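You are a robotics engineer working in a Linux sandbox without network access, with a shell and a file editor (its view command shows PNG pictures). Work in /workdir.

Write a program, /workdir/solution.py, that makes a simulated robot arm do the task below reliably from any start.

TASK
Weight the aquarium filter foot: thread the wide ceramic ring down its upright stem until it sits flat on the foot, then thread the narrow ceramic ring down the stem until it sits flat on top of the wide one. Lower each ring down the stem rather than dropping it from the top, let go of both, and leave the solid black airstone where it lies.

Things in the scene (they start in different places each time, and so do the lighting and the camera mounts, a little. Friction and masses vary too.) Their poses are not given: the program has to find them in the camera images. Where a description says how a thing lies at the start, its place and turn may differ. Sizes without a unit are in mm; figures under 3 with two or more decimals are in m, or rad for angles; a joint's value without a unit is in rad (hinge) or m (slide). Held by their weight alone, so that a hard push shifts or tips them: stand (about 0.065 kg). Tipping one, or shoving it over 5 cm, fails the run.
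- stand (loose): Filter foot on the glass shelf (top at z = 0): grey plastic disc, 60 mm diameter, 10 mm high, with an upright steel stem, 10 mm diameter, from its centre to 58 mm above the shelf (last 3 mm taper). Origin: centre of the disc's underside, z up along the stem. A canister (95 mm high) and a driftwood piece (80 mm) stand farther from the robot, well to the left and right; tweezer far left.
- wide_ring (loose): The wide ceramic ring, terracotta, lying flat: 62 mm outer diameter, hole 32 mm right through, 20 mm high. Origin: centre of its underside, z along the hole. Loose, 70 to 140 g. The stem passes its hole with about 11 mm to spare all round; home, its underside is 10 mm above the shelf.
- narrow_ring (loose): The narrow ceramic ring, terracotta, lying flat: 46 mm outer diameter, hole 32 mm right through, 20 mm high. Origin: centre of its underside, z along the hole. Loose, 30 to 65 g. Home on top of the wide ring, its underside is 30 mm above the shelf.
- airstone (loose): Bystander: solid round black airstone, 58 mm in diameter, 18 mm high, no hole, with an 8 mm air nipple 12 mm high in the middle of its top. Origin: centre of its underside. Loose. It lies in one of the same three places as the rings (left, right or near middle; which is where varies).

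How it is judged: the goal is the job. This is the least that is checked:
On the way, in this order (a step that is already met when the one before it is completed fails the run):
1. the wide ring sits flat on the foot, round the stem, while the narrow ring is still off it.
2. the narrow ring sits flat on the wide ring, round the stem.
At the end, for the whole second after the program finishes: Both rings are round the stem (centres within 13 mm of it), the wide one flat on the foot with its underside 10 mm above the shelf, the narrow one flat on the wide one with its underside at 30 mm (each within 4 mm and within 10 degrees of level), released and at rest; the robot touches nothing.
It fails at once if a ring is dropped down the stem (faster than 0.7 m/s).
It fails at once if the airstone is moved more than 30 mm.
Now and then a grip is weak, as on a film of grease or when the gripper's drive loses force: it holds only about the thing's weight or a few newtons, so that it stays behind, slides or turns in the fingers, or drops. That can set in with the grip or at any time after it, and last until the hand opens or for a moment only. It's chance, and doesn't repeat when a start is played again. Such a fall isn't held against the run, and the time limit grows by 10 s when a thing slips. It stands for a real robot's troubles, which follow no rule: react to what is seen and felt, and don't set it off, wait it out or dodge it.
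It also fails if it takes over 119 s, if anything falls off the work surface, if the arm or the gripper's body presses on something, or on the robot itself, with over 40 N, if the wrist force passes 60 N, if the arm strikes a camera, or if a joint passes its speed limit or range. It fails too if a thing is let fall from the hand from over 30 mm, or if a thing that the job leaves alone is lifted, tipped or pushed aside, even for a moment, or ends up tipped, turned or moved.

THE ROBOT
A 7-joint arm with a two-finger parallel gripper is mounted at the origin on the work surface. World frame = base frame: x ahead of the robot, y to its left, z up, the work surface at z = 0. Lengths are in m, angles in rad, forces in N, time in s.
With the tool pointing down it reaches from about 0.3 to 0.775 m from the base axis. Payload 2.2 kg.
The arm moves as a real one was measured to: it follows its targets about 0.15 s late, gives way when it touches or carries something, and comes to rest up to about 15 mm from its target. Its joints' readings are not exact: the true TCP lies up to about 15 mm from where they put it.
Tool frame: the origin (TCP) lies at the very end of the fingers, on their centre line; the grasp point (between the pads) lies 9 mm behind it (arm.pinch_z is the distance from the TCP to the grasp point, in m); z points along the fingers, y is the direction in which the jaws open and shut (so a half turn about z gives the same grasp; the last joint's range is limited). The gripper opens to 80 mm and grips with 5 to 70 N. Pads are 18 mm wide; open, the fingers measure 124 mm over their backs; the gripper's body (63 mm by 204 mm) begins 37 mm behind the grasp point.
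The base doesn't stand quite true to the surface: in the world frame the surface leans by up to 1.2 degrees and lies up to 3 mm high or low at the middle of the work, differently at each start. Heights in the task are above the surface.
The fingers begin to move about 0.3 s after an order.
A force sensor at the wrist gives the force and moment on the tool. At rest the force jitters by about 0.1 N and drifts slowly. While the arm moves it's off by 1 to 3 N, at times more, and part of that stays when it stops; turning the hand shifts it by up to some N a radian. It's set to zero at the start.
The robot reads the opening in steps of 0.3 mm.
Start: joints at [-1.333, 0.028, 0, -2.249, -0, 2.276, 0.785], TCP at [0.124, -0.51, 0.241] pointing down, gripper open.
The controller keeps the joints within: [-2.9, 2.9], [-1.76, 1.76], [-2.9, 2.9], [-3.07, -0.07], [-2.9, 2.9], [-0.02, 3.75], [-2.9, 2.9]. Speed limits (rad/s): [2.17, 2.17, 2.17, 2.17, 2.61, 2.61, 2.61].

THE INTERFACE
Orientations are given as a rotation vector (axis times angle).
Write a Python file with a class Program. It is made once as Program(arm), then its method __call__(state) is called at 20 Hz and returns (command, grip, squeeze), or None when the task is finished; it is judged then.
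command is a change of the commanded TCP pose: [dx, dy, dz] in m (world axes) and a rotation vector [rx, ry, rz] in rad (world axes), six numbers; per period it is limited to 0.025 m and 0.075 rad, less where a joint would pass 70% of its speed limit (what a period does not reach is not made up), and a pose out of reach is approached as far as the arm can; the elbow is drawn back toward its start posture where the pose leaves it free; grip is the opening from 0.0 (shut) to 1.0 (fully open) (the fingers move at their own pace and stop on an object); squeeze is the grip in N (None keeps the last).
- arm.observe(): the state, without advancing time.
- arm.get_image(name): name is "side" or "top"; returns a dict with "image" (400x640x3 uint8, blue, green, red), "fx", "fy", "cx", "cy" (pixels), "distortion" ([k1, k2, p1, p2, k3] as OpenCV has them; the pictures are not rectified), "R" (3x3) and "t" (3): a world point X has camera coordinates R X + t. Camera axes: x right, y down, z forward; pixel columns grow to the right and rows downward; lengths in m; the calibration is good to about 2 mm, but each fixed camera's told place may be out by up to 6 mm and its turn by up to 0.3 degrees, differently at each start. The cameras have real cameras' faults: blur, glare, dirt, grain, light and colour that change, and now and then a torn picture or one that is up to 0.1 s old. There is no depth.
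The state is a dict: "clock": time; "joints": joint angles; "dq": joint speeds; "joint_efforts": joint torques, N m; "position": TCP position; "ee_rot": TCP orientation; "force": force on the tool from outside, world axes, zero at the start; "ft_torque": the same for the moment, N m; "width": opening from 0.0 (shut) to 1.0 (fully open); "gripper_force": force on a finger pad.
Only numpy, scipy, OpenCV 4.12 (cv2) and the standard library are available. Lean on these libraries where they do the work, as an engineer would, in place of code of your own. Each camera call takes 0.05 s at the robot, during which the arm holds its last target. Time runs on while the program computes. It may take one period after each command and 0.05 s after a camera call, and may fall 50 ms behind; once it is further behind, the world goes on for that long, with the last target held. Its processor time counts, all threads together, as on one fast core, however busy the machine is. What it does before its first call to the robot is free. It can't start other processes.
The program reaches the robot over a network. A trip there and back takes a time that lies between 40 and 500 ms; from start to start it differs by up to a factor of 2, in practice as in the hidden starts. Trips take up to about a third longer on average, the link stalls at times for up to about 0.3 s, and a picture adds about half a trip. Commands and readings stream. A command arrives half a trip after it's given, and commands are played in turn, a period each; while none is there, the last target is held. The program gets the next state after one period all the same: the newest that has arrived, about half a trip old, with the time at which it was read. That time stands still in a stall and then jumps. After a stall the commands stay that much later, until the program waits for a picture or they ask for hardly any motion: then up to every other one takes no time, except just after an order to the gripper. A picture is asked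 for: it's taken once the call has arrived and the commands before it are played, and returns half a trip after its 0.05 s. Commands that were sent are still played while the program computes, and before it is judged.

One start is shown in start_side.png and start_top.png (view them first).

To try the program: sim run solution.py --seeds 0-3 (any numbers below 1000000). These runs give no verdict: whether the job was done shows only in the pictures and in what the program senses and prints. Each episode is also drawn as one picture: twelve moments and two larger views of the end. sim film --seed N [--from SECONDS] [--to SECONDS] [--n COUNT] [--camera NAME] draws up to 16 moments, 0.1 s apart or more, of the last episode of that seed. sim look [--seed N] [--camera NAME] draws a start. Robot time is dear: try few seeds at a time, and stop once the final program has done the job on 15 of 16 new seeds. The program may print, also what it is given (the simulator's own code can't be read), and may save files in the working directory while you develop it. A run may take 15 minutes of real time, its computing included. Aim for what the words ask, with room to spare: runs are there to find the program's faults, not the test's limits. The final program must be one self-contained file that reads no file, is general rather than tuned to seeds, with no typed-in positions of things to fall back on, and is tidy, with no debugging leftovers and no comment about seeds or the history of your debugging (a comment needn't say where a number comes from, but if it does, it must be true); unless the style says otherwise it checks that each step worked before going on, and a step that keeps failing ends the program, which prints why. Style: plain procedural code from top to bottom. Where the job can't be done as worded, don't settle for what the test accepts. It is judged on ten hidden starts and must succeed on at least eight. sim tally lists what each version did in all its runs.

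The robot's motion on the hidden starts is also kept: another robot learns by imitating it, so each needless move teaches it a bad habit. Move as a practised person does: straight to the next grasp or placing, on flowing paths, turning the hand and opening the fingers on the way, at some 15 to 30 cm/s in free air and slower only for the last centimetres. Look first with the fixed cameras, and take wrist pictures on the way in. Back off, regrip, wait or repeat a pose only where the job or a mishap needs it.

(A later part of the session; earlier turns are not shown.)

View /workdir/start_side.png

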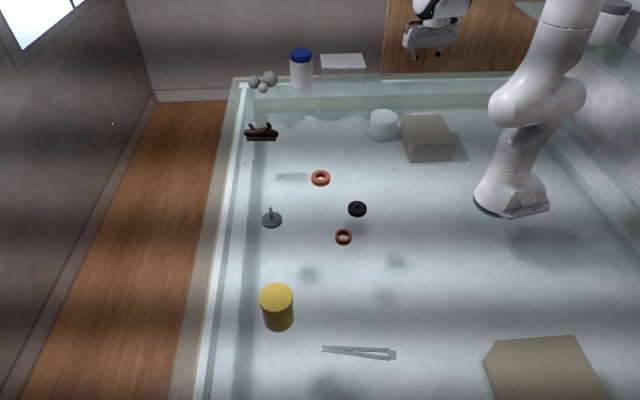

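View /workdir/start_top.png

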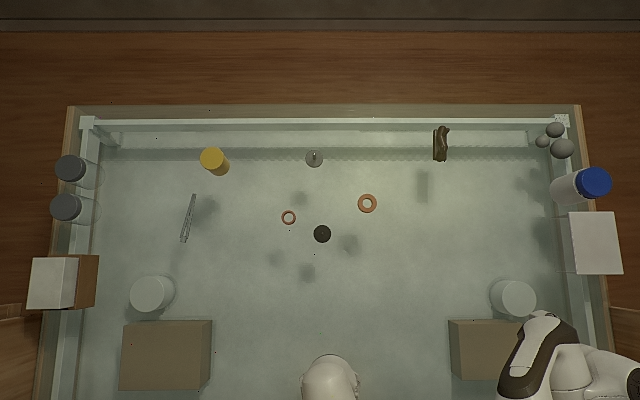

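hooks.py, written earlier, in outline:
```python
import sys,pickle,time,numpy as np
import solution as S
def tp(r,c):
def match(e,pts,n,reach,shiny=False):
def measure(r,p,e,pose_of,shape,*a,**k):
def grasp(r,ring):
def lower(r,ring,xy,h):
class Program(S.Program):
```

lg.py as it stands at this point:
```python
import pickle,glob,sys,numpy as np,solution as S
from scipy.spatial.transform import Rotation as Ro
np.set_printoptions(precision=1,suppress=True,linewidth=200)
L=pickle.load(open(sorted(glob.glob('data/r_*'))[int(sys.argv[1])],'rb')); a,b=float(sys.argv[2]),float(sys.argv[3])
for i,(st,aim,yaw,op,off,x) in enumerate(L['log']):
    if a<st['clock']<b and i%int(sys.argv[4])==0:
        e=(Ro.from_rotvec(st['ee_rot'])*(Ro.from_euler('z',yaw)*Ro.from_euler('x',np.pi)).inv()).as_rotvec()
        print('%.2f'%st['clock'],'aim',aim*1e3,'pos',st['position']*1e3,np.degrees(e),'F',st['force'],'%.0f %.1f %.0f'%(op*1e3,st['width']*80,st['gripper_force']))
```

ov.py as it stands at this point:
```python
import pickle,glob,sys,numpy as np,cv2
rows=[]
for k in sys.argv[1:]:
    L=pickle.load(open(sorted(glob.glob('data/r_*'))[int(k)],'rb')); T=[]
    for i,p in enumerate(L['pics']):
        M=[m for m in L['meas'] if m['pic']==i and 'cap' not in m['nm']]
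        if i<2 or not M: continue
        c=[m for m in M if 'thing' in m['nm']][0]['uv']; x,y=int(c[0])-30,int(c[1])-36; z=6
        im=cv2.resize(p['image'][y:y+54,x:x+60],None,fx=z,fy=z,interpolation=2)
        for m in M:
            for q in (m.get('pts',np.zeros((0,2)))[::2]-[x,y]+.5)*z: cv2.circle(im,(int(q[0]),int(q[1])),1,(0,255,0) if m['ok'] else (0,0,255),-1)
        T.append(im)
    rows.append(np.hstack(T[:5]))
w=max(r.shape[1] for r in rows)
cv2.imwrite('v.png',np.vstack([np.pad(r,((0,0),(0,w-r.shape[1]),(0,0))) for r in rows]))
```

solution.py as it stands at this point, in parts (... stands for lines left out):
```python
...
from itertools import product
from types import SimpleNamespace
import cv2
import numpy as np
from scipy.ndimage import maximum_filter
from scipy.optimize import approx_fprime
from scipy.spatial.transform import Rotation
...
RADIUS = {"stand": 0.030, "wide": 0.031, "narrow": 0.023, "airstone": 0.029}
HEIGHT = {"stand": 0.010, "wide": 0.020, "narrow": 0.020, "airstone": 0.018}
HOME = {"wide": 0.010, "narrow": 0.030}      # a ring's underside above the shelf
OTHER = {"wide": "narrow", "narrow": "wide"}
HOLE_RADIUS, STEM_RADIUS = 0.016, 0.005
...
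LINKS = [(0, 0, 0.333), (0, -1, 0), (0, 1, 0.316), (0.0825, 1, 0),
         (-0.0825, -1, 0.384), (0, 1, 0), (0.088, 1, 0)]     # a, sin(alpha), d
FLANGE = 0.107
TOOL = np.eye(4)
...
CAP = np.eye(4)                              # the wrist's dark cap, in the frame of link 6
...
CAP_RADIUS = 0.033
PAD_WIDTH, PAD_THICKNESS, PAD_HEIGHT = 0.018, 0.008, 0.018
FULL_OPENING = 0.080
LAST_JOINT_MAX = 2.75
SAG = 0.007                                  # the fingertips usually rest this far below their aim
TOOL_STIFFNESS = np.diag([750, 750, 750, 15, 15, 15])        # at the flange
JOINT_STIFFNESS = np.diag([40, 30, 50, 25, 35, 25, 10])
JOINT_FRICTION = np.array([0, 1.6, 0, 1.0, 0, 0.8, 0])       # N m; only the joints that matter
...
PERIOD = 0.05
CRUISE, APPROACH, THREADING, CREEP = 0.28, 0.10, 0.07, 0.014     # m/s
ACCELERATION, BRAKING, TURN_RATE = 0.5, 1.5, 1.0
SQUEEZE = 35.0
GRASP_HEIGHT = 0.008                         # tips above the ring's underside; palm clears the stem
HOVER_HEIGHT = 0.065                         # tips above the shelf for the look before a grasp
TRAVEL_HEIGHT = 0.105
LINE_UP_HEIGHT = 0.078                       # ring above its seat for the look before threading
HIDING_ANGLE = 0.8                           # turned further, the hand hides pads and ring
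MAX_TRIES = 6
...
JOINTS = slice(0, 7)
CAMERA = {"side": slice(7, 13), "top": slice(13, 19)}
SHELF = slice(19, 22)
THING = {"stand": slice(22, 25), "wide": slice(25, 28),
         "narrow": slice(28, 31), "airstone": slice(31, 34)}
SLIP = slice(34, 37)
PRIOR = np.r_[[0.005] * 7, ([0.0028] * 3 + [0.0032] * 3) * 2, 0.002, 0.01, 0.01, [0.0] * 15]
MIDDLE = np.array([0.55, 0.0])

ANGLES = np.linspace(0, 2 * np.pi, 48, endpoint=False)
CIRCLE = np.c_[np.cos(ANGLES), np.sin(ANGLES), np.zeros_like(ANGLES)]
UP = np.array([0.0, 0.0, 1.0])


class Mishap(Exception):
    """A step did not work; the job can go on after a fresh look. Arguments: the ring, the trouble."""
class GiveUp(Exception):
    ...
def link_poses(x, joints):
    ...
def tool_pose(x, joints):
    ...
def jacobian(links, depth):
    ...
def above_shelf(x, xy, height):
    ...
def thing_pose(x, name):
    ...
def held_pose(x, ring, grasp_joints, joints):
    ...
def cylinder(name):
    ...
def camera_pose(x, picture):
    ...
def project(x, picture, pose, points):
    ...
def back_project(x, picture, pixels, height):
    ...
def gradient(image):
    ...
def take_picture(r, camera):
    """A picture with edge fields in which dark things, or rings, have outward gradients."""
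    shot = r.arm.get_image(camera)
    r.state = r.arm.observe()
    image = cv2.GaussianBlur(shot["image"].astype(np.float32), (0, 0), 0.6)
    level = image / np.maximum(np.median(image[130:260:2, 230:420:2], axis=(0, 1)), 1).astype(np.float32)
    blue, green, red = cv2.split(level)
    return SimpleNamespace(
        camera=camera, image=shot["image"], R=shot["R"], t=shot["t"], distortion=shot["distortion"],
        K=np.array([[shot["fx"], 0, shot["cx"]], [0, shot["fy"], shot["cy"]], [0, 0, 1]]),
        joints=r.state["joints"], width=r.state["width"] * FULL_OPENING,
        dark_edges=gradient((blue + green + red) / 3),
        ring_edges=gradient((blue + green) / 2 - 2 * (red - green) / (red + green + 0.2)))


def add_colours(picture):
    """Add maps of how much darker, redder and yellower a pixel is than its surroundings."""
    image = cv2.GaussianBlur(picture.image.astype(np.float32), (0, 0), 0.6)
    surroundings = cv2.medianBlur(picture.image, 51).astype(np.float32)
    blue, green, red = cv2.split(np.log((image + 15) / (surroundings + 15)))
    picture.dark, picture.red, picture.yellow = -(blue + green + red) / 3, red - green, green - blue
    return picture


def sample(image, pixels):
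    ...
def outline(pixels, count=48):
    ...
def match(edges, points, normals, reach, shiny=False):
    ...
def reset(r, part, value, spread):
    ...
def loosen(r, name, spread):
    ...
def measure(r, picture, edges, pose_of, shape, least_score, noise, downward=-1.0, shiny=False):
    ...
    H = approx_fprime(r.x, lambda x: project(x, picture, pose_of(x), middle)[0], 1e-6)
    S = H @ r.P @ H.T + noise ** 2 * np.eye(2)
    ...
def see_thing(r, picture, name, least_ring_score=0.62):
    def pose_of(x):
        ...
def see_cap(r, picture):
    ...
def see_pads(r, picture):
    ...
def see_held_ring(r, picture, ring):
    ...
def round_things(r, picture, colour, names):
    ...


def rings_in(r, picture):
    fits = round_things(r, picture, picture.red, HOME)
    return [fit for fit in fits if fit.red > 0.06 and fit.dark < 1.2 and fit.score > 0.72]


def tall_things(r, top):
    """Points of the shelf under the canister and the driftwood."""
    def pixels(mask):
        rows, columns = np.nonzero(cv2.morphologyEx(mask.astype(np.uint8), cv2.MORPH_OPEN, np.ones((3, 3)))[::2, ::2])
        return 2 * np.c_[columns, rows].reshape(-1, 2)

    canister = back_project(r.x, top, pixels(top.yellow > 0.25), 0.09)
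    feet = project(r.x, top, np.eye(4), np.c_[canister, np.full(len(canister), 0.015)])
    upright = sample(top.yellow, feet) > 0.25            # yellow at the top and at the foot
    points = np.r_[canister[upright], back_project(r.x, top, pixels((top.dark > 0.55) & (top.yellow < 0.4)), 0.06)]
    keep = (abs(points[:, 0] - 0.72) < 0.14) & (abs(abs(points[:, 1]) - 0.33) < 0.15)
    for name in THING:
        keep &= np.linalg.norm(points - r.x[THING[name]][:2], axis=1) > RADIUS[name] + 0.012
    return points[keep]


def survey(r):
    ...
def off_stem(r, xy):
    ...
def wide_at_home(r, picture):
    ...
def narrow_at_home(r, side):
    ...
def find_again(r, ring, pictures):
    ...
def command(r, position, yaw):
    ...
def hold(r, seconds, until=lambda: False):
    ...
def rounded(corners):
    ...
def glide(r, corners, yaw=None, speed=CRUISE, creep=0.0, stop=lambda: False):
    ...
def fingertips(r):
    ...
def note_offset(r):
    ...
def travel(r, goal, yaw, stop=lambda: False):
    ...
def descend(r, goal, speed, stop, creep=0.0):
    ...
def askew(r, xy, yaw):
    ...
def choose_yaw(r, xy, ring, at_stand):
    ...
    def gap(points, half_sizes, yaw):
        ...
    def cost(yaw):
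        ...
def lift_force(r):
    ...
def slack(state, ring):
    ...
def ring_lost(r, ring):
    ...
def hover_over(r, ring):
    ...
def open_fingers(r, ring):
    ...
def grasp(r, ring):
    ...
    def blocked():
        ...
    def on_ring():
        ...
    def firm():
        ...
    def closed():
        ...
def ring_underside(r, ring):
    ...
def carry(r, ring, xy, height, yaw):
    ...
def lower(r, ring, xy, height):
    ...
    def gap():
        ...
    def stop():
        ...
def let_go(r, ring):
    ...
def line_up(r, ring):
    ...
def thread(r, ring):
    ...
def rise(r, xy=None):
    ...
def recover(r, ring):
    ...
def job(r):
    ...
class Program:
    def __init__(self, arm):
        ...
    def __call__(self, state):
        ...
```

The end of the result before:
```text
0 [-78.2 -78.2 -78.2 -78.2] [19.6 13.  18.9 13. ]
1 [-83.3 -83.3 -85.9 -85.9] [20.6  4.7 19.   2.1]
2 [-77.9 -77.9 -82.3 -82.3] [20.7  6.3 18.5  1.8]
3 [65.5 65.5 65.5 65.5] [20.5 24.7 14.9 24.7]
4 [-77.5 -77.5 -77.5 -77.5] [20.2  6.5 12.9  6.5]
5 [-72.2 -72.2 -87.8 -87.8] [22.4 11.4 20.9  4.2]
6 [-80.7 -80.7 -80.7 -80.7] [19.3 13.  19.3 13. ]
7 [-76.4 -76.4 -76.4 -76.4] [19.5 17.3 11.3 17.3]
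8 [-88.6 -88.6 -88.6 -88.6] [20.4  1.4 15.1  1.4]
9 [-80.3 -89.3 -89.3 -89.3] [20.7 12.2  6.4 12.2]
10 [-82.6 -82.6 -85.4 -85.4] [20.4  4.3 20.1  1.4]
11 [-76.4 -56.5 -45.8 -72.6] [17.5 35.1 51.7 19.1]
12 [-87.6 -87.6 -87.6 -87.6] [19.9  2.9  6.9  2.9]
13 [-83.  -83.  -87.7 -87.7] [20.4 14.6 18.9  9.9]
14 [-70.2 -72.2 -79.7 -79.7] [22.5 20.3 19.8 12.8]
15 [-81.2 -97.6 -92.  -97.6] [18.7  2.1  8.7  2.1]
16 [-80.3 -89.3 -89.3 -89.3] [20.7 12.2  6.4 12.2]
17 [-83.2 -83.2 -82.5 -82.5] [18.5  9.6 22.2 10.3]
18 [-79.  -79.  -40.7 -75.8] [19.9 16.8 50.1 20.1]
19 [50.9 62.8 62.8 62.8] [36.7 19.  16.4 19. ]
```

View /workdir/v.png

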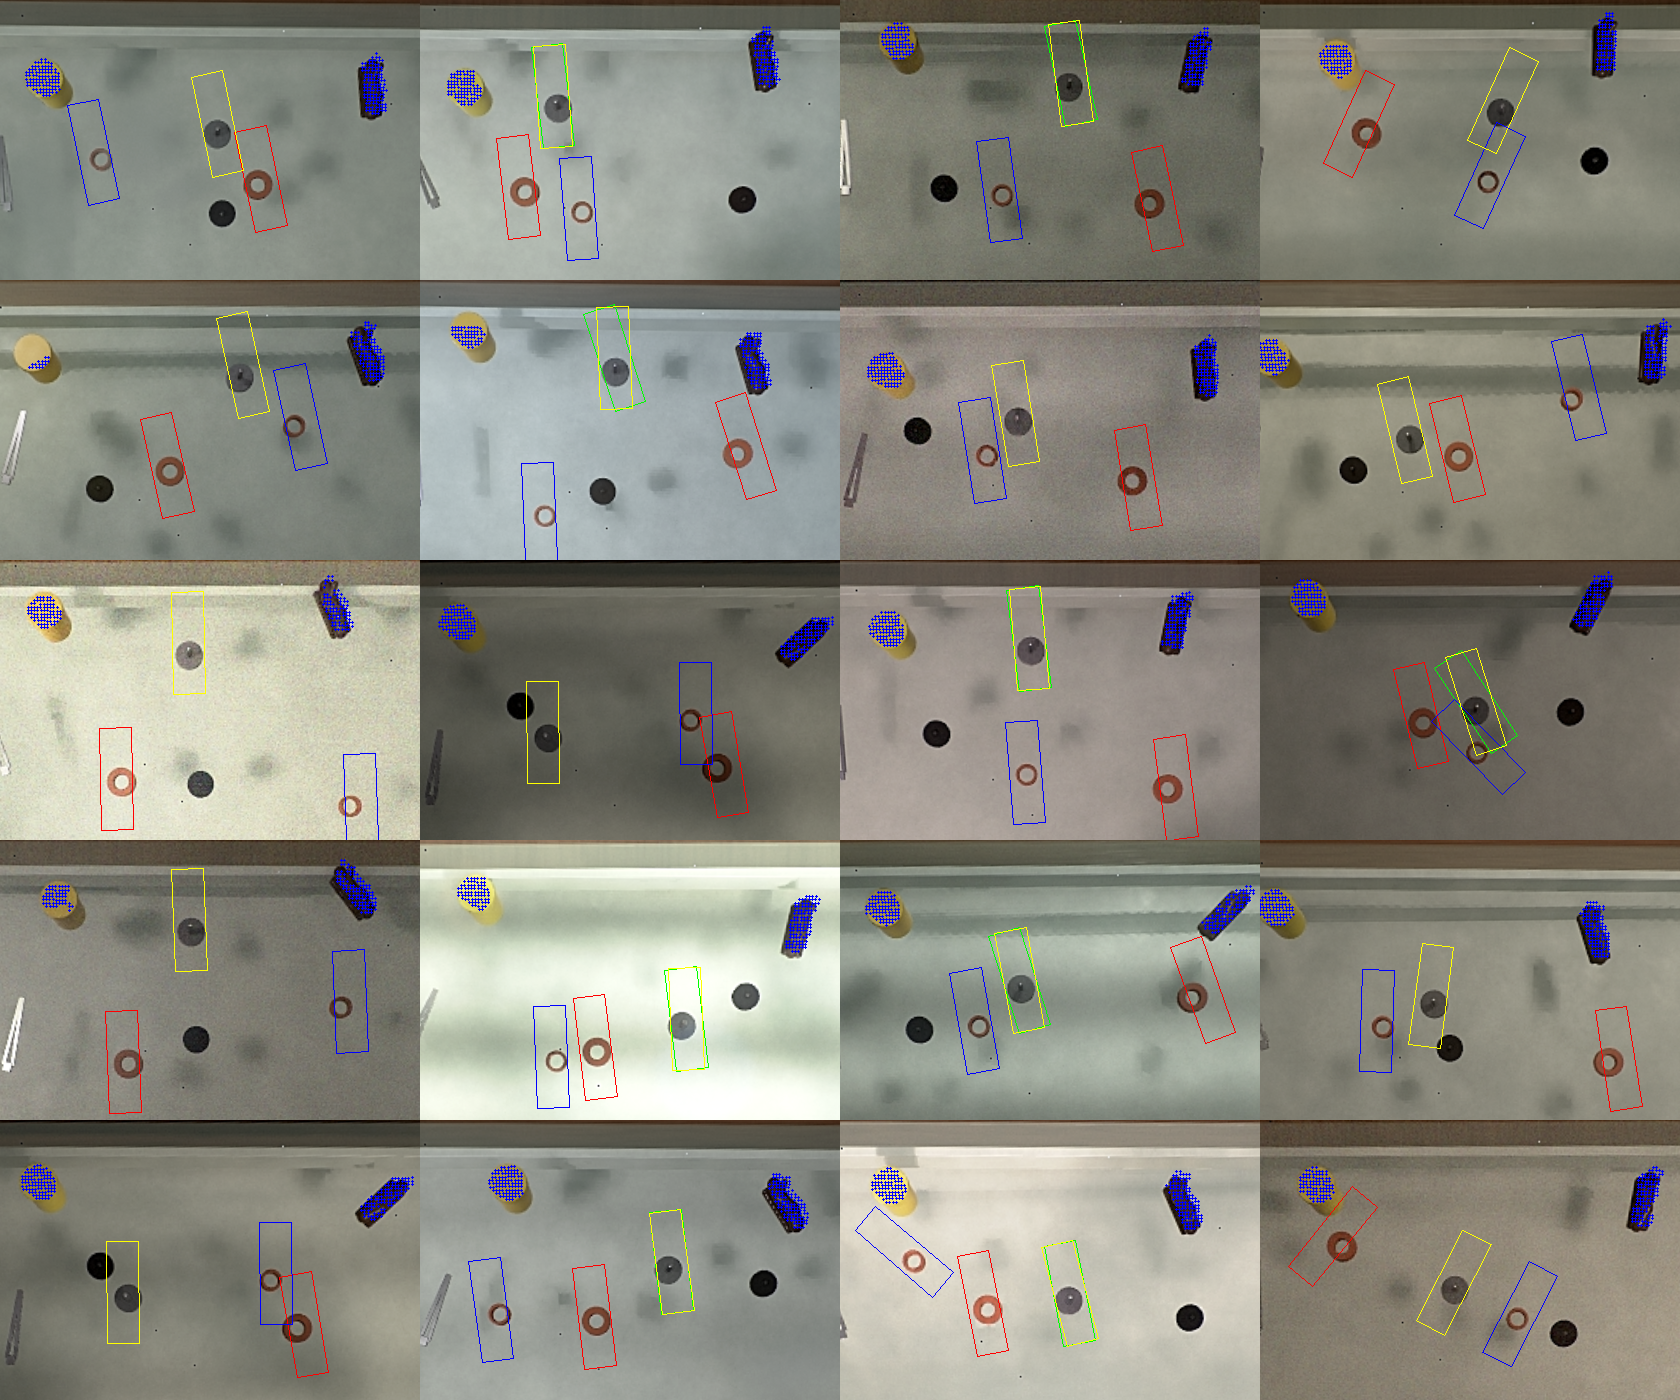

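```bash
cd /workdir; python3 - <<'E'
s=open('solution.py').read()
def rep(a,b):
    global s
    assert s.count(a)>=1,a
    s=s.replace(a,b)
def between(a,b,new):
    global s
    i=s.index(a); j=s.index(b,i); s=s[:i]+new+s[j:]
between('def tall_things','    for name in THING:\n        keep','''def tall_things(r, top):
    """Points of the shelf under the yellow canister and the dark driftwood."""
    sideways = np.arange(0.18, 0.48, 0.005)
    points = np.array(list(product(np.arange(0.58, 0.82, 0.005), np.r_[-sideways, sideways])))

    def at_height(colour, height):
        pixels = project(r.x, top, np.eye(4), np.c_[points, np.full(len(points), height)])
        return sample(cv2.medianBlur(colour, 5), pixels)

    keep = (at_height(top.yellow, 0.015) > 0.3) & (at_height(top.yellow, 0.09) > 0.3)
    keep |= (at_height(top.dark, 0.06) > 0.55) & (at_height(top.yellow, 0.06) < 0.4)
''')
rep('''    """Add maps of how much darker, redder and yellower a pixel is than its surroundings."""''',
'''    """Add maps of how much darker and redder a pixel is than its surroundings, and yellower than the shelf."""''')
rep('''    picture.dark, picture.red, picture.yellow = -(blue + green + red) / 3, red - green, green - blue
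''','''    picture.dark, picture.red = -(blue + green + red) / 3, red - green
    yellow = np.log((image[..., 1] + 15) / (image[..., 0] + 15))
    picture.yellow = yellow - np.median(yellow[SHELF_PIXELS])
''')
rep('image[130:260:2, 230:420:2]','image[SHELF_PIXELS]')
rep('MIDDLE = np.array([0.55, 0.0])\n','MIDDLE = np.array([0.55, 0.0])\nSHELF_PIXELS = np.s_[130:260:2, 230:420:2]   # mostly bare shelf in either camera\n')
open('solution.py','w').write(s)
E
python3 off.py | tail -20
cat > mkdrop.sh <<'E'
cat > drop_$1.py <<F
import sys; sys.path.insert(0,'/workdir')
from hooks import *
import hooks
WHEN=$2
class Program(hooks.Program):
    n=None; done=None
    def __call__(s,st):
        o=super().__call__(st); r=s.robot
        if o is None: return o
        if s.done is None: s.done=set()
        ring='narrow' if 'wide' in r.home else 'wide'
        if r.opening<.07 and st['gripper_force']>20 and ring not in s.done and s.n is None:
            d=S.off_stem(r,r.aim+r.offset); z=r.aim[2]+r.offset[2]
            if eval(WHEN[ring]): s.n=9; s.done.add(ring); print('INJECT',ring,d,z)
        if s.n is not None:
            s.n-=1
            if s.n==0: s.n=None
            elif s.n>5: return o[0],S.RADIUS[ring]*2/.08+.08,o[2]
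        return o
F
E
sh mkdrop.sh a "{'wide':'True','narrow':'True'}"; sim run dev.py --seeds 16; sim run drop_a.py --seeds 2,19 | grep -v 'side cap\|pads'
```

View /workdir/v.png

```text
0 [-78.2 -78.2 -78.2 -78.2] [19.6 13.  18.9 13. ]
1 [-83.3 -83.3 -85.9 -85.9] [20.6  4.7 19.   2.1]
2 [-77.9 -77.9 -82.3 -82.3] [20.7  6.3 18.5  1.8]
3 [65.5 65.5 65.5 65.5] [20.5 24.7 14.9 24.7]
4 [-77.5 -77.5 -77.5 -77.5] [20.2  6.5 12.9  6.5]
5 [-69.9 -69.9 -87.8 -87.8] [24.7 13.7 20.9  4.2]
6 [-80.7 -80.7 -80.7 -80.7] [19.3 13.  19.3 13. ]
7 [-76.4 -76.4 -76.4 -76.4] [19.5 17.3 11.3 17.3]
8 [-88.6 -88.6 -88.6 -88.6] [20.4  1.4 15.1  1.4]
9 [-80.3 -89.3 -89.3 -89.3] [20.7 12.2  6.4 12.2]
10 [-82.6 -82.6 -85.4 -85.4] [20.4  4.3 20.1  1.4]
11 [-76.4 -56.5 -45.8 -72.6] [17.5 35.1 51.7 19.1]
12 [-87.6 -87.6 -87.6 -87.6] [19.9  2.9  6.9  2.9]
13 [-83.  -83.  -87.7 -87.7] [20.4 14.6 18.9  9.9]
14 [-70.2 -72.2 -79.7 -79.7] [22.5 20.3 19.8 12.8]
15 [-81.2 -97.6 -92.  -97.6] [18.7  2.1  8.7  2.1]
16 [-80.3 -89.3 -89.3 -89.3] [20.7 12.2  6.4 12.2]
17 [-83.2 -83.2 -82.5 -82.5] [18.5  9.6 22.2 10.3]
18 [-79.  -79.  -42.9 -75.8] [19.9 16.8 47.8 20.1]
19 [44.  62.8 62.8 62.8] [43.6 19.  16.4 19. ]
seed 16: ran (28.25 s, 0.13 s of it while the program computed)
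  peaks (forces smoothed over 0.04 s; joint_speed as a share of its limit): {'wrist_N': 10.6, 'joint_speed': 0.41}
  printed:
      6.4 top cap: ok [2.8 1.2] 0.89
      7.1 side cap: ok [0.4 1.7] 0.72
      7.1 side pads:-1 ok [1.7 1. ] 0.65
      7.1 side pads:1 ok [-0.8  1.6] 0.61
      7.1 side thing:wide ok [-0.1  0.1] 0.79
     hover err [-2.3 -1.4 -6.7] kin [-4.1  0.6 -5.8] dq [-1.6  6.6  3.3 -4.3  4.1  0.2 -2.1]
     8.9 grasped wide tips-ring [2.5 0.5 8.8] w 61.1 F [-0.2  0.2  1.3] yaw 44
      11.8 side cap: ok [-0.6  0.3] 0.74
      11.8 side thing:stand ok [-0. -0.] 0.68
      11.8 side held_ring: ok [-0.4 -0. ] 0.91
     over stem [ 0.4 -1.6 30.3] slip [ 0.1  0.1 -0.1]
     14.0 seated [0.5 1.5 1.5] F [-0.8  0.2  2.2]
      17.3 side cap: ok [ 0.2 -0. ] 0.67
      17.3 side pads:1 ok [-1.2  0.1] 0.79
      17.3 side thing:narrow ok [-0.1 -0. ] 0.90
      17.3 side thing:wide ok [-0.2  0.9] 0.90
     hover err [0.3 1.  1.7] kin [-2.8  2.5 -4.4] dq [-0.6  7.2  4.4 -3.1  4.   1.4 -2.3]
     19.3 grasped narrow tips-ring [ 2.3 -0.2  8.3] w 45.2 F [-0.1  0.6  0.4] yaw 63
      21.9 side cap: ok [-0.2  0.3] 0.75
      21.9 side thing:stand ok [ 0.1 -0.2] 0.89
      21.9 side held_ring: ok [-0.2 -0.4] 0.91
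     over stem [ 1.   1.4 50.3] slip [-0.   0.  -1.1]
     24.2 seated [0.6 0.1 0.5] F [-1.2  0.4  3.4]
    both rings are on the stem
seed 16 drawn, picture: /workdir/pics/film_28_16.png
1 run
seed 2: ran (40.54 s, 0.39 s of it while the program computed)
  peaks (forces smoothed over 0.04 s; joint_speed as a share of its limit): {'wrist_N': 4.92, 'joint_speed': 0.47}
  printed:
      4.7 top cap: ok [-1.4 -2.3] 0.89
      5.4 side thing:wide ok [-0.1 -0. ] 0.89
     hover err [ 3.9  4.3 -1.7] kin [ 1.1  3.  -1.2] dq [2.7 3.4 2.9 1.  0.4 0.2 0.1]
     7.2 grasped wide tips-ring [ 1.9 -1.   8.4] w 61.4 F [-0.8  0.2  2.7] yaw -78
    INJECT wide 0.30428046973484624 0.007444312160669519
    the wide ring slipped out of the fingers
      10.5 side thing:wide ok [0.5 3.2] 0.70
      13.4 side thing:narrow ok [-0. -0.] 0.90
      13.4 side thing:wide ok [0.5 3.1] 0.70
     hover err [-3.8 -1.3  1.2] kin [-0.5  0.9 -1.1] dq [ 0.4  3.2  1.2  1.8  1.3 -2.1  0.2]
     15.4 grasped narrow tips-ring [ 2.1 -0.6  8.6] w 45.5 F [-0.4 -0.1  1. ] yaw -83
    INJECT narrow 0.2741017488683595 0.009119135379533589
    the narrow ring slipped out of the fingers
      18.8 side thing:narrow ok [-0.1  0. ] 0.90
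      20.6 side thing:narrow ok [-0. -0.] 0.90
      20.6 side thing:wide ok [0.4 3. ] 0.70
     hover err [-1.2 -1.3  0. ] kin [-0.7  0.5 -1.3] dq [-0.1  3.4  1.1  2.   1.5 -3.3  0.4]
     22.7 grasped narrow tips-ring [2.1 0.1 8.8] w 45.5 F [-0.1 -0.1  0.1] yaw -83
    the narrow ring slipped out of the fingers
      25.6 side thing:narrow ok [ 0.  -0.1] 0.90
      27.4 side thing:narrow ok [-0.1 -0. ] 0.89
      27.4 side thing:wide ok [0.5 2.9] 0.71
     hover err [-1.8  0.8  0.9] kin [-0.6  0.  -1.3] dq [-0.6  3.4  0.8  2.2  1.4 -4.   0.4]
     29.4 grasped narrow tips-ring [2.1 0.  8.6] w 44.2 F [-0.6 -0.2  1. ] yaw -83
      32.6 side thing:stand ok [-0.1 -0.2] 0.81
      32.6 side held_ring: ok [-0.5  0.6] 0.88
     over stem [ 1.9 -2.6 48.8] slip [-0.1 -0.1  1.4]
    the narrow ring met nothing at the height of its seat
    both rings are on the stem
seed 19: ran (26.83 s, 0.28 s of it while the program computed)
  peaks (forces smoothed over 0.04 s; joint_speed as a share of its limit): {'wrist_N': 7.05, 'joint_speed': 0.35}
  printed:
      4.1 top cap: ok [-2.6 -1.8] 0.89
      4.5 side thing:wide ok [0.2 0.1] 0.86
     hover err [ 3.7  6.5 -1.3] kin [ 0.5  4.1 -1.4] dq [ 3.8  3.   3.7 -0.1  0.2 -1.1  0.4]
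    INJECT wide 0.4285470336987815 0.007872011995549285
    the wide ring did not end up between the fingers
      8.4 side thing:wide ok [0. 1.] 0.85
      10.6 side thing:narrow ok [-0.  -0.1] 0.90
      10.6 side thing:wide ok [0.  1.2] 0.91
     hover err [0.6 0.8 0.5] kin [-1.4  4.  -2. ] dq [ 3.4  3.5  3.5 -0.1  0.4 -2.1  0.7]
     12.3 grasped narrow tips-ring [ 1.8 -1.1  8. ] w 45.5 F [ 0.   0.  -0.1] yaw -78
    INJECT narrow 0.24708564910796368 0.009250114243303798
    the narrow ring slipped out of the fingers
      14.8 side thing:narrow ok [0. 0.] 0.89
      16.4 side thing:narrow ok [-0.  -0.1] 0.90
      16.4 side thing:wide ok [0.  1.1] 0.91
     hover err [-1.8 -2.1 -0.5] kin [-1.3  3.9 -2.1] dq [ 3.3  3.7  3.6  0.2  0.7 -2.2  0.8]
     18.1 grasped narrow tips-ring [2.  1.1 8.5] w 45.5 F [ 0.  -0.2  0.2] yaw -78
      20.8 side thing:stand ok [ 0.2 -0.7] 0.88
      20.8 side held_ring: ok [ 0.4 -0.5] 0.85
     over stem [-2.7  1.3 51.2] slip [-0.   0.1 -1.3]
     23.4 seated [ 0.1 -0.9 -6.6] F [-0.9 -0.2  2.3]
    both rings are on the stem
seed 2 drawn, picture: /workdir/pics/film_30_2.png
seed 19 drawn, picture: /workdir/pics/film_30_19.png
2 run
```

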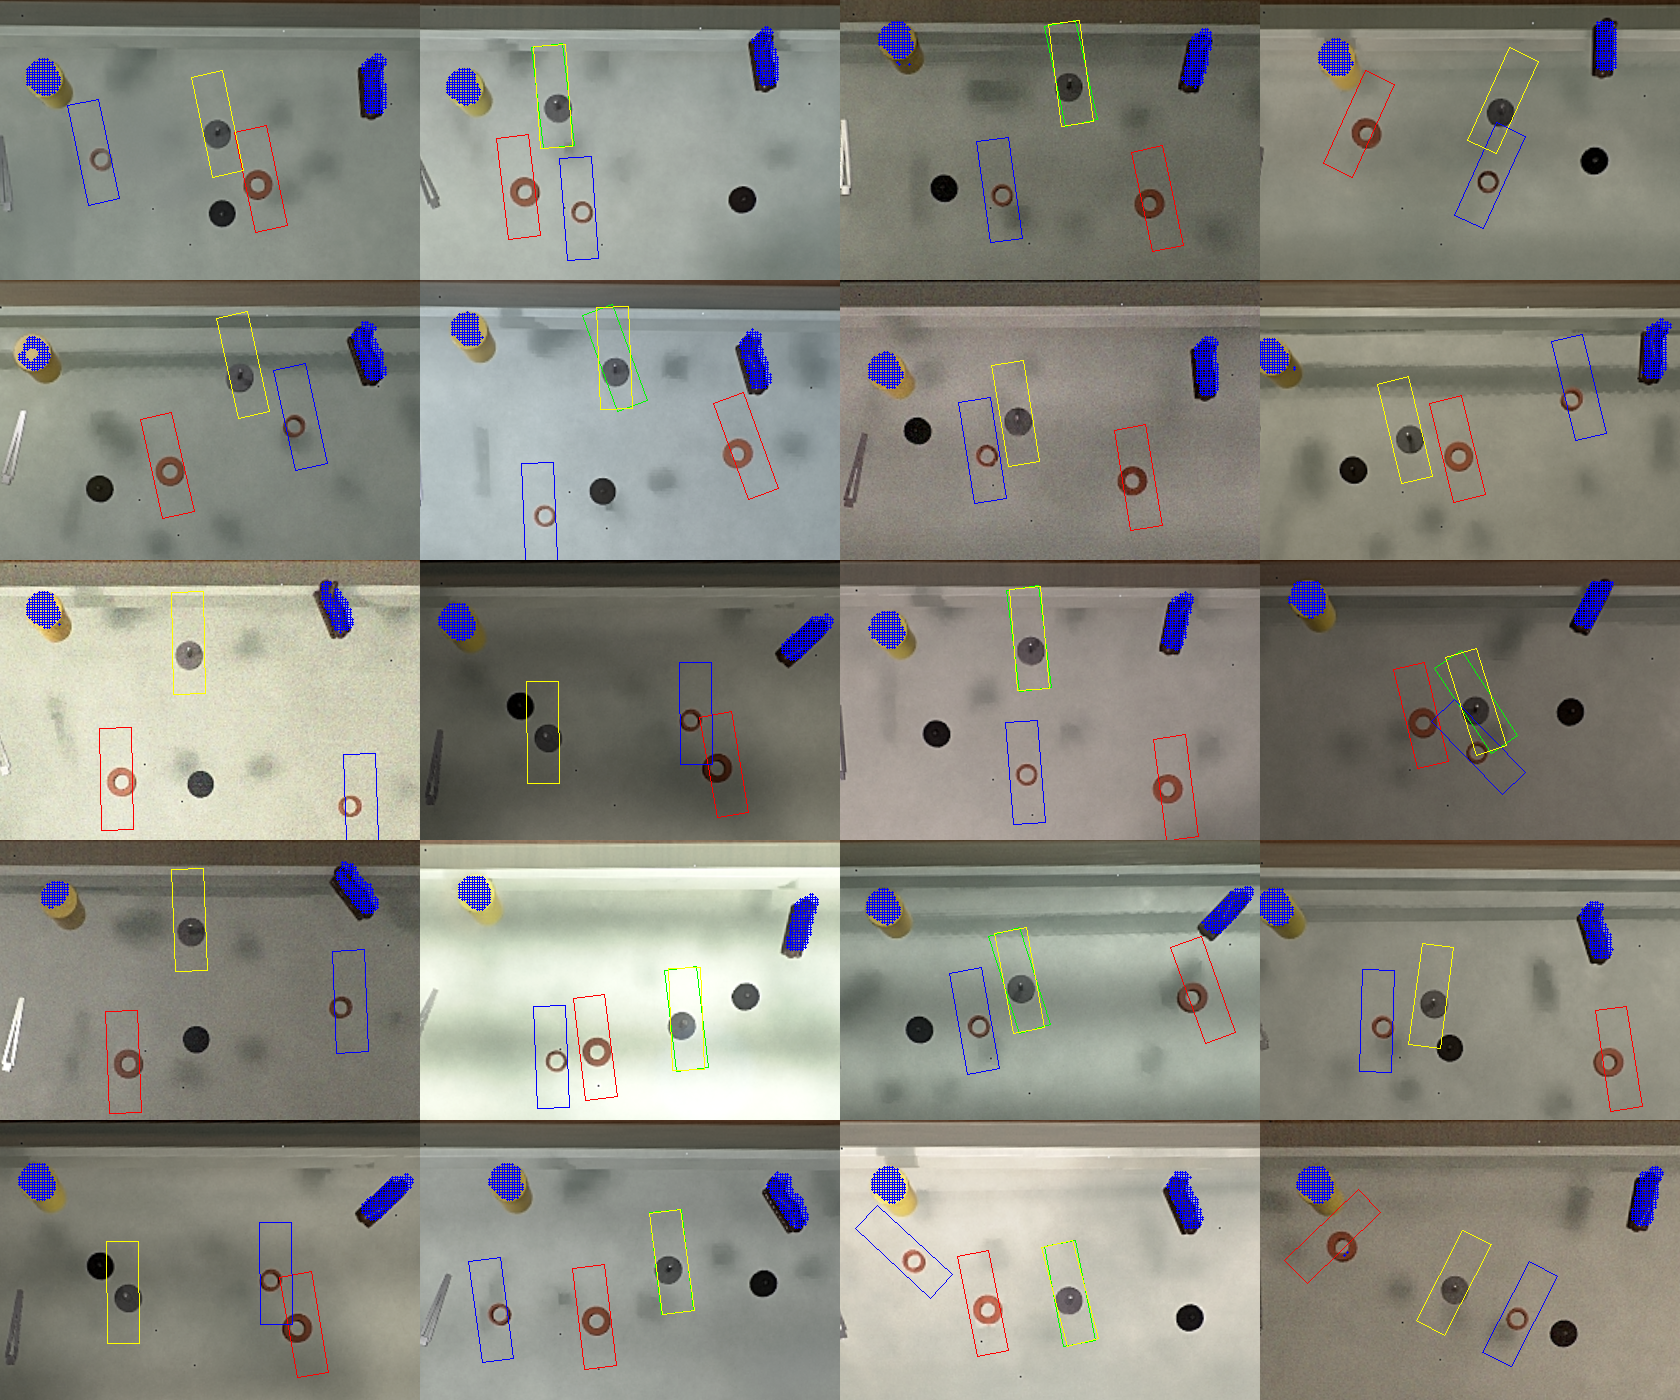

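View /workdir/pics/film_30_19.png

```bash
cd /workdir; ls -la data/r_* | tail -3; python3 lg.py -2 21 25 1 | head -90; python3 ov.py -1 -2
```

View /workdir/v.png

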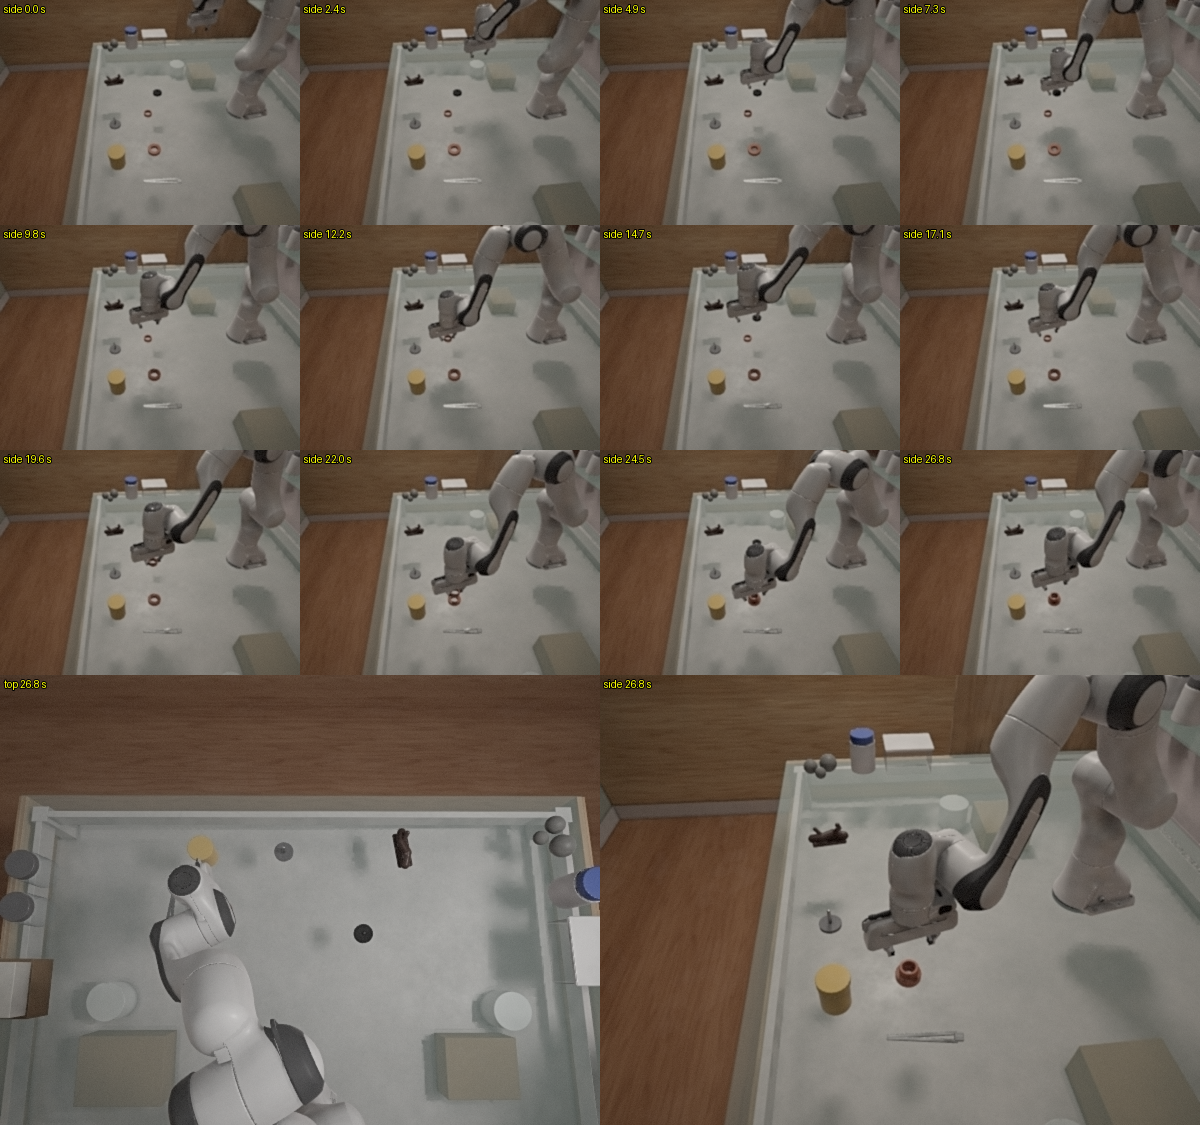

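```text
-rw-r--r-- 1 agent agent  6593965 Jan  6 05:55 data/r_1799214921528200341.pkl
-rw-r--r-- 1 agent agent  8135887 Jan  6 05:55 data/r_1799214944810708884.pkl
-rw-r--r-- 1 agent agent  9858090 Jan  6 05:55 data/r_1799214956622674782.pkl
21.03 aim [528.5 241.6 109.5] pos [525.5 243.6 120.1] [0.3 0.7 0.8] F [ 0.1  0.1 -0.6] 30 45.5 35
21.10 aim [528.5 241.6 106. ] pos [525.5 243.5 120.1] [0.3 0.7 0.8] F [ 0.1  0.1 -0.5] 30 45.5 35
21.14 aim [528.5 241.6 102.5] pos [525.5 243.5 120.1] [0.3 0.7 0.8] F [ 0.1  0.1 -0.4] 30 45.5 35
21.20 aim [528.5 241.6  99. ] pos [525.6 243.3 120.1] [0.3 0.7 0.8] F [-0.   0.3 -0.4] 30 45.5 35
21.25 aim [528.5 241.6  95.5] pos [525.8 242.8 119.9] [0.3 0.7 0.8] F [-0.2  0.4 -0.4] 30 45.5 35
21.28 aim [528.5 241.6  92. ] pos [526.1 242.5 119.4] [0.3 0.7 0.7] F [-0.2  0.1 -0.4] 30 45.5 35
21.35 aim [528.5 241.6  88.5] pos [526.7 241.8 117.5] [0.2 0.7 0.7] F [ 0.  -0.5  0.1] 30 45.5 35
21.40 aim [528.5 241.6  85. ] pos [527.  241.4 114.9] [0.2 0.7 0.6] F [-0.1 -0.7  0.4] 30 45.5 35
21.45 aim [528.5 241.6  81.5] pos [527.  241.2 111.3] [0.2 0.7 0.6] F [-0.3 -0.5 -0.4] 30 45.5 35
21.50 aim [528.5 241.6  78. ] pos [526.9 241.1 107.2] [0.2 0.8 0.6] F [ 0.2 -0.1 -0.6] 30 45.5 35
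21.54 aim [528.5 241.6  74.5] pos [526.7 241.1 103.5] [0.2 0.8 0.6] F [-0.5  0.4 -0.6] 30 45.5 35
21.61 aim [528.5 241.6  71. ] pos [526.4 241.2  97.8] [0.2 0.8 0.6] F [ 0.2 -0.1 -0.7] 30 45.5 35
21.65 aim [528.5 241.6  67.5] pos [526.3 241.3  94.4] [0.2 0.8 0.6] F [ 0.6  0.1 -0.8] 30 45.5 35
21.69 aim [528.5 241.6  64. ] pos [526.2 241.3  91.2] [0.2 0.8 0.6] F [ 0.1  0.1 -0.9] 30 45.5 35
21.75 aim [528.5 241.6  60.5] pos [526.1 241.3  87. ] [0.2 0.8 0.6] F [-0.2 -0.2 -0.7] 30 45.5 35
21.80 aim [528.5 241.6  57. ] pos [526.1 241.3  83.7] [0.2 0.8 0.6] F [-0.4 -0.  -1. ] 30 45.5 35
21.85 aim [528.5 241.6  53.5] pos [526.1 241.2  80.5] [0.2 0.8 0.6] F [ 0.2 -0.2 -0.8] 30 45.5 35
21.90 aim [528.5 241.6  51. ] pos [526.2 241.2  77.3] [0.2 0.8 0.6] F [ 0.  -0.2 -0.4] 30 45.5 35
21.94 aim [528.5 241.6  49.9] pos [526.4 241.3  74.6] [0.2 0.8 0.6] F [ 0.2 -0.8 -0.3] 30 45.5 35
22.00 aim [528.5 241.6  49.2] pos [526.7 241.4  70.8] [0.2 0.8 0.6] F [ 0.4 -0.4  0.1] 30 45.5 35
22.03 aim [528.5 241.6  48.4] pos [526.8 241.5  68.5] [0.2 0.8 0.6] F [-0.2  0.2  0.2] 30 45.5 35
22.10 aim [528.5 241.6  47.7] pos [527.  241.5  63.8] [0.2 0.8 0.6] F [ 0.2  0.3 -0.9] 30 45.5 35
22.15 aim [528.5 241.6  47. ] pos [527.  241.5  60.2] [0.2 0.8 0.6] F [ 0.4 -0.2 -0.5] 30 45.5 35
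22.19 aim [528.5 241.6  46.3] pos [527.  241.5  57.1] [0.2 0.8 0.6] F [ 0.7 -0.5 -0.5] 30 45.5 35
22.23 aim [528.5 241.6  45.6] pos [527.  241.5  54.7] [0.2 0.8 0.6] F [-0.   0.1 -0.9] 30 45.5 35
22.30 aim [528.5 241.6  44.8] pos [527.  241.5  49.6] [0.2 0.8 0.6] F [-0.1  0.5 -1.1] 30 45.5 35
22.33 aim [528.5 241.6  44.1] pos [527.1 241.6  47.7] [0.2 0.8 0.6] F [-0.   0.3 -1. ] 30 45.5 35
22.40 aim [528.5 241.6  43.4] pos [527.5 241.7  44.8] [0.2 0.7 0.6] F [ 0.1 -0.4 -1. ] 30 45.5 35
22.45 aim [528.5 241.6  42.7] pos [527.9 241.9  43.7] [0.2 0.7 0.6] F [-0.  -0.  -0.8] 30 45.5 35
22.50 aim [528.5 241.6  42. ] pos [528.2 242.   43.1] [0.1 0.7 0.6] F [ 0.   0.1 -0.8] 30 45.5 35
22.54 aim [528.5 241.6  41.3] pos [528.5 242.   42.9] [0.1 0.7 0.6] F [ 0.1  0.2 -0.7] 30 45.5 35
22.59 aim [528.5 241.6  40.5] pos [528.6 242.1  42.7] [0.1 0.7 0.6] F [ 0.   0.  -0.5] 30 45.5 35
22.65 aim [528.5 241.6  39.8] pos [528.6 242.   42.5] [0.1 0.6 0.6] F [-0.1  0.1 -0.4] 30 45.5 35
22.70 aim [528.5 241.6  39.1] pos [528.6 242.   42.2] [0.1 0.6 0.6] F [ 0.1 -0.  -0.6] 30 45.5 35
22.75 aim [528.5 241.6  38.4] pos [528.5 241.9  41.7] [0.1 0.6 0.6] F [ 0.3  0.2 -0.6] 30 45.5 35
22.80 aim [528.5 241.6  37.7] pos [528.4 241.9  41. ] [0.  0.6 0.6] F [ 0.1  0.6 -0.5] 30 45.5 35
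22.84 aim [528.5 241.6  37. ] pos [528.4 241.8  40.3] [0.  0.6 0.6] F [ 0.1  0.2 -0.4] 30 45.5 35
22.88 aim [528.5 241.6  36.2] pos [528.3 241.8  39.7] [0.  0.6 0.6] F [ 0.1  0.2 -0.2] 30 45.5 35
22.95 aim [528.5 241.6  35.5] pos [528.2 241.6  38.4] [0.  0.6 0.6] F [ 0.1  0.  -0.4] 30 45.5 35
23.00 aim [528.5 241.6  34.8] pos [528.2 241.6  37.6] [-0.   0.6  0.6] F [ 0.   0.3 -0.5] 30 45.5 35
23.05 aim [528.5 241.6  34.1] pos [528.2 241.6  36.8] [-0.   0.6  0.6] F [-0.   0.  -0.5] 30 45.5 35
23.10 aim [528.5 241.6  33.4] pos [528.2 241.6  36.1] [-0.   0.6  0.6] F [ 0.1  0.1 -0.2] 30 45.5 35
23.14 aim [528.5 241.6  32.6] pos [528.2 241.6  35.5] [-0.   0.6  0.6] F [ 0.2  0.2 -0.4] 30 45.5 35
23.19 aim [528.5 241.6  31.9] pos [528.3 241.5  34.9] [-0.1  0.5  0.7] F [ 0.3  0.2 -0.6] 30 45.5 35
23.24 aim [528.5 241.6  31.2] pos [528.4 241.6  34.3] [-0.1  0.5  0.7] F [-2.  -1.2  5.9] 30 45.5 35
23.29 aim [528.5 241.6  30.5] pos [528.6 241.7  34.4] [-0.1  0.5  0.7] F [-0.3 -0.   0.9] 30 45.5 35
23.35 aim [528.5 241.6  31.2] pos [528.6 241.7  34.3] [-0.1  0.5  0.7] F [-0.9 -0.2  2.3] 80 45.5 35
23.39 aim [528.5 241.6  33.2] pos [528.6 241.7  34.3] [-0.1  0.5  0.7] F [-1.1 -0.2  2.8] 80 45.5 35
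23.45 aim [528.5 241.6  36. ] pos [528.6 241.7  34.3] [-0.1  0.5  0.7] F [-1.2 -0.4  3.7] 80 45.5 35
23.50 aim [528.5 241.6  37.5] pos [528.6 241.7  34.2] [-0.1  0.4  0.7] F [-1.6 -0.4  4.4] 80 45.5 35
23.55 aim [528.5 241.6  37.8] pos [528.7 241.8  34.2] [-0.1  0.4  0.7] F [-1.5 -0.6  5. ] 80 45.5 35
23.60 aim [528.5 241.6  37.8] pos [528.8 241.8  34.2] [-0.1  0.4  0.7] F [-1.8 -0.6  5.6] 80 45.5 35
23.64 aim [528.5 241.6  37.8] pos [528.8 241.8  34.2] [-0.1  0.4  0.7] F [-1.9 -0.6  6.2] 80 45.5 35
23.70 aim [528.5 241.6  37.8] pos [528.8 241.8  34.1] [-0.1  0.4  0.7] F [-1.8 -0.5  6.5] 80 45.5 35
23.74 aim [528.5 241.6  37.8] pos [528.8 241.8  34.1] [-0.2  0.3  0.7] F [-1.8 -0.5  6.8] 80 45.5 35
23.80 aim [528.5 241.6  37.8] pos [528.9 241.8  34.3] [-0.2  0.3  0.7] F [-0.9 -0.   2.4] 80 45.5 35
23.83 aim [528.5 241.6  37.8] pos [529.  241.8  34.4] [-0.2  0.3  0.8] F [-0.1  0.1  0.1] 80 45.5 35
23.89 aim [528.5 241.6  37.8] pos [528.8 241.6  34.4] [-0.2  0.3  0.8] F [ 0.3  0.2 -0.6] 80 45.5 35
23.94 aim [528.5 241.6  37.8] pos [528.5 241.3  34.6] [-0.2  0.3  0.7] F [-0.  -0.  -0.2] 80 47.4 0
24.00 aim [528.5 241.6  38.5] pos [528.4 241.1  35.1] [-0.2  0.3  0.7] F [-0.   0.2 -0.1] 80 52.2 0
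24.05 aim [528.5 241.6  40.5] pos [528.3 240.9  35.6] [-0.2  0.3  0.7] F [ 0.   0.2 -0.1] 80 56.9 0
24.09 aim [528.5 241.6  43.8] pos [528.3 240.9  36. ] [-0.3  0.2  0.7] F [ 0.1 -0.  -0.3] 80 61.1 0
24.15 aim [528.5 241.6  48.3] pos [528.2 240.8  36.3] [-0.3  0.2  0.8] F [ 0.1  0.  -0.3] 80 66.8 0
24.20 aim [528.5 241.6  54. ] pos [528.1 240.8  36.5] [-0.3  0.2  0.8] F [ 0.1  0.1 -0.1] 80 71.6 0
24.25 aim [528.5 241.6  61. ] pos [528.  240.7  36.5] [-0.3  0.2  0.8] F [ 0.   0.2 -0.2] 80 76.3 0
24.30 aim [528.5 241.6  69.3] pos [527.9 240.7  36.4] [-0.3  0.2  0.8] F [ 0.1  0.3 -0.2] 80 78.9 0
24.35 aim [528.5 241.6  78.7] pos [527.9 240.7  36.4] [-0.3  0.2  0.8] F [ 0.1  0.1 -0.3] 80 79.5 0
24.39 aim [528.5 241.6  87.7] pos [527.9 240.6  36.4] [-0.3  0.2  0.8] F [ 0.1 -0.1 -0.5] 80 79.8 0
24.45 aim [528.5 241.6  95.4] pos [528.2 240.7  37. ] [-0.3  0.2  0.8] F [ 0.1  0.1 -0.7] 80 79.8 0
24.50 aim [528.5 241.6 101.8] pos [528.7 240.9  38.4] [-0.3  0.1  0.8] F [-0.1  0.  -1. ] 80 80.1 0
24.52 aim [528.5 241.6 106.9] pos [529.  241.   39.5] [-0.3  0.   0.8] F [-0.1  0.3 -1.3] 80 80.1 0
24.60 aim [528.5 241.6 110.8] pos [530.  241.3  44.9] [-0.3 -0.   0.8] F [-0.3  0.2 -1.8] 80 80.1 0
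24.65 aim [528.5 241.6 113.3] pos [530.9 241.6  50.4] [-0.3 -0.1  0.8] F [ 0.2  0.4 -1.7] 80 80.1 0
24.70 aim [528.5 241.6 114.4] pos [531.8 241.9  57.6] [-0.3 -0.2  0.7] F [ 1.   0.3 -2.1] 80 80.1 0
24.75 aim [528.5 241.6 114.6] pos [532.8 242.2  66.4] [-0.3 -0.2  0.7] F [ 0.1 -0.5 -1.2] 80 80.1 0
24.79 aim [528.5 241.6 114.6] pos [533.5 242.4  74.6] [-0.4 -0.2  0.7] F [ 0.7 -0.  -0.1] 80 80.1 0
24.85 aim [528.5 241.6 114.6] pos [534.  242.6  86.5] [-0.4 -0.2  0.6] F [-0.1  0.2  0.2] 80 80.1 0
24.90 aim [528.5 241.6 114.6] pos [533.8 242.5  96.1] [-0.5 -0.2  0.6] F [ 0.3 -0.   0.7] 80 80.1 0
24.94 aim [528.5 241.6 114.6] pos [533.2 242.2 103.1] [-0.5 -0.2  0.6] F [0.1 0.4 1.2] 80 80.1 0
```

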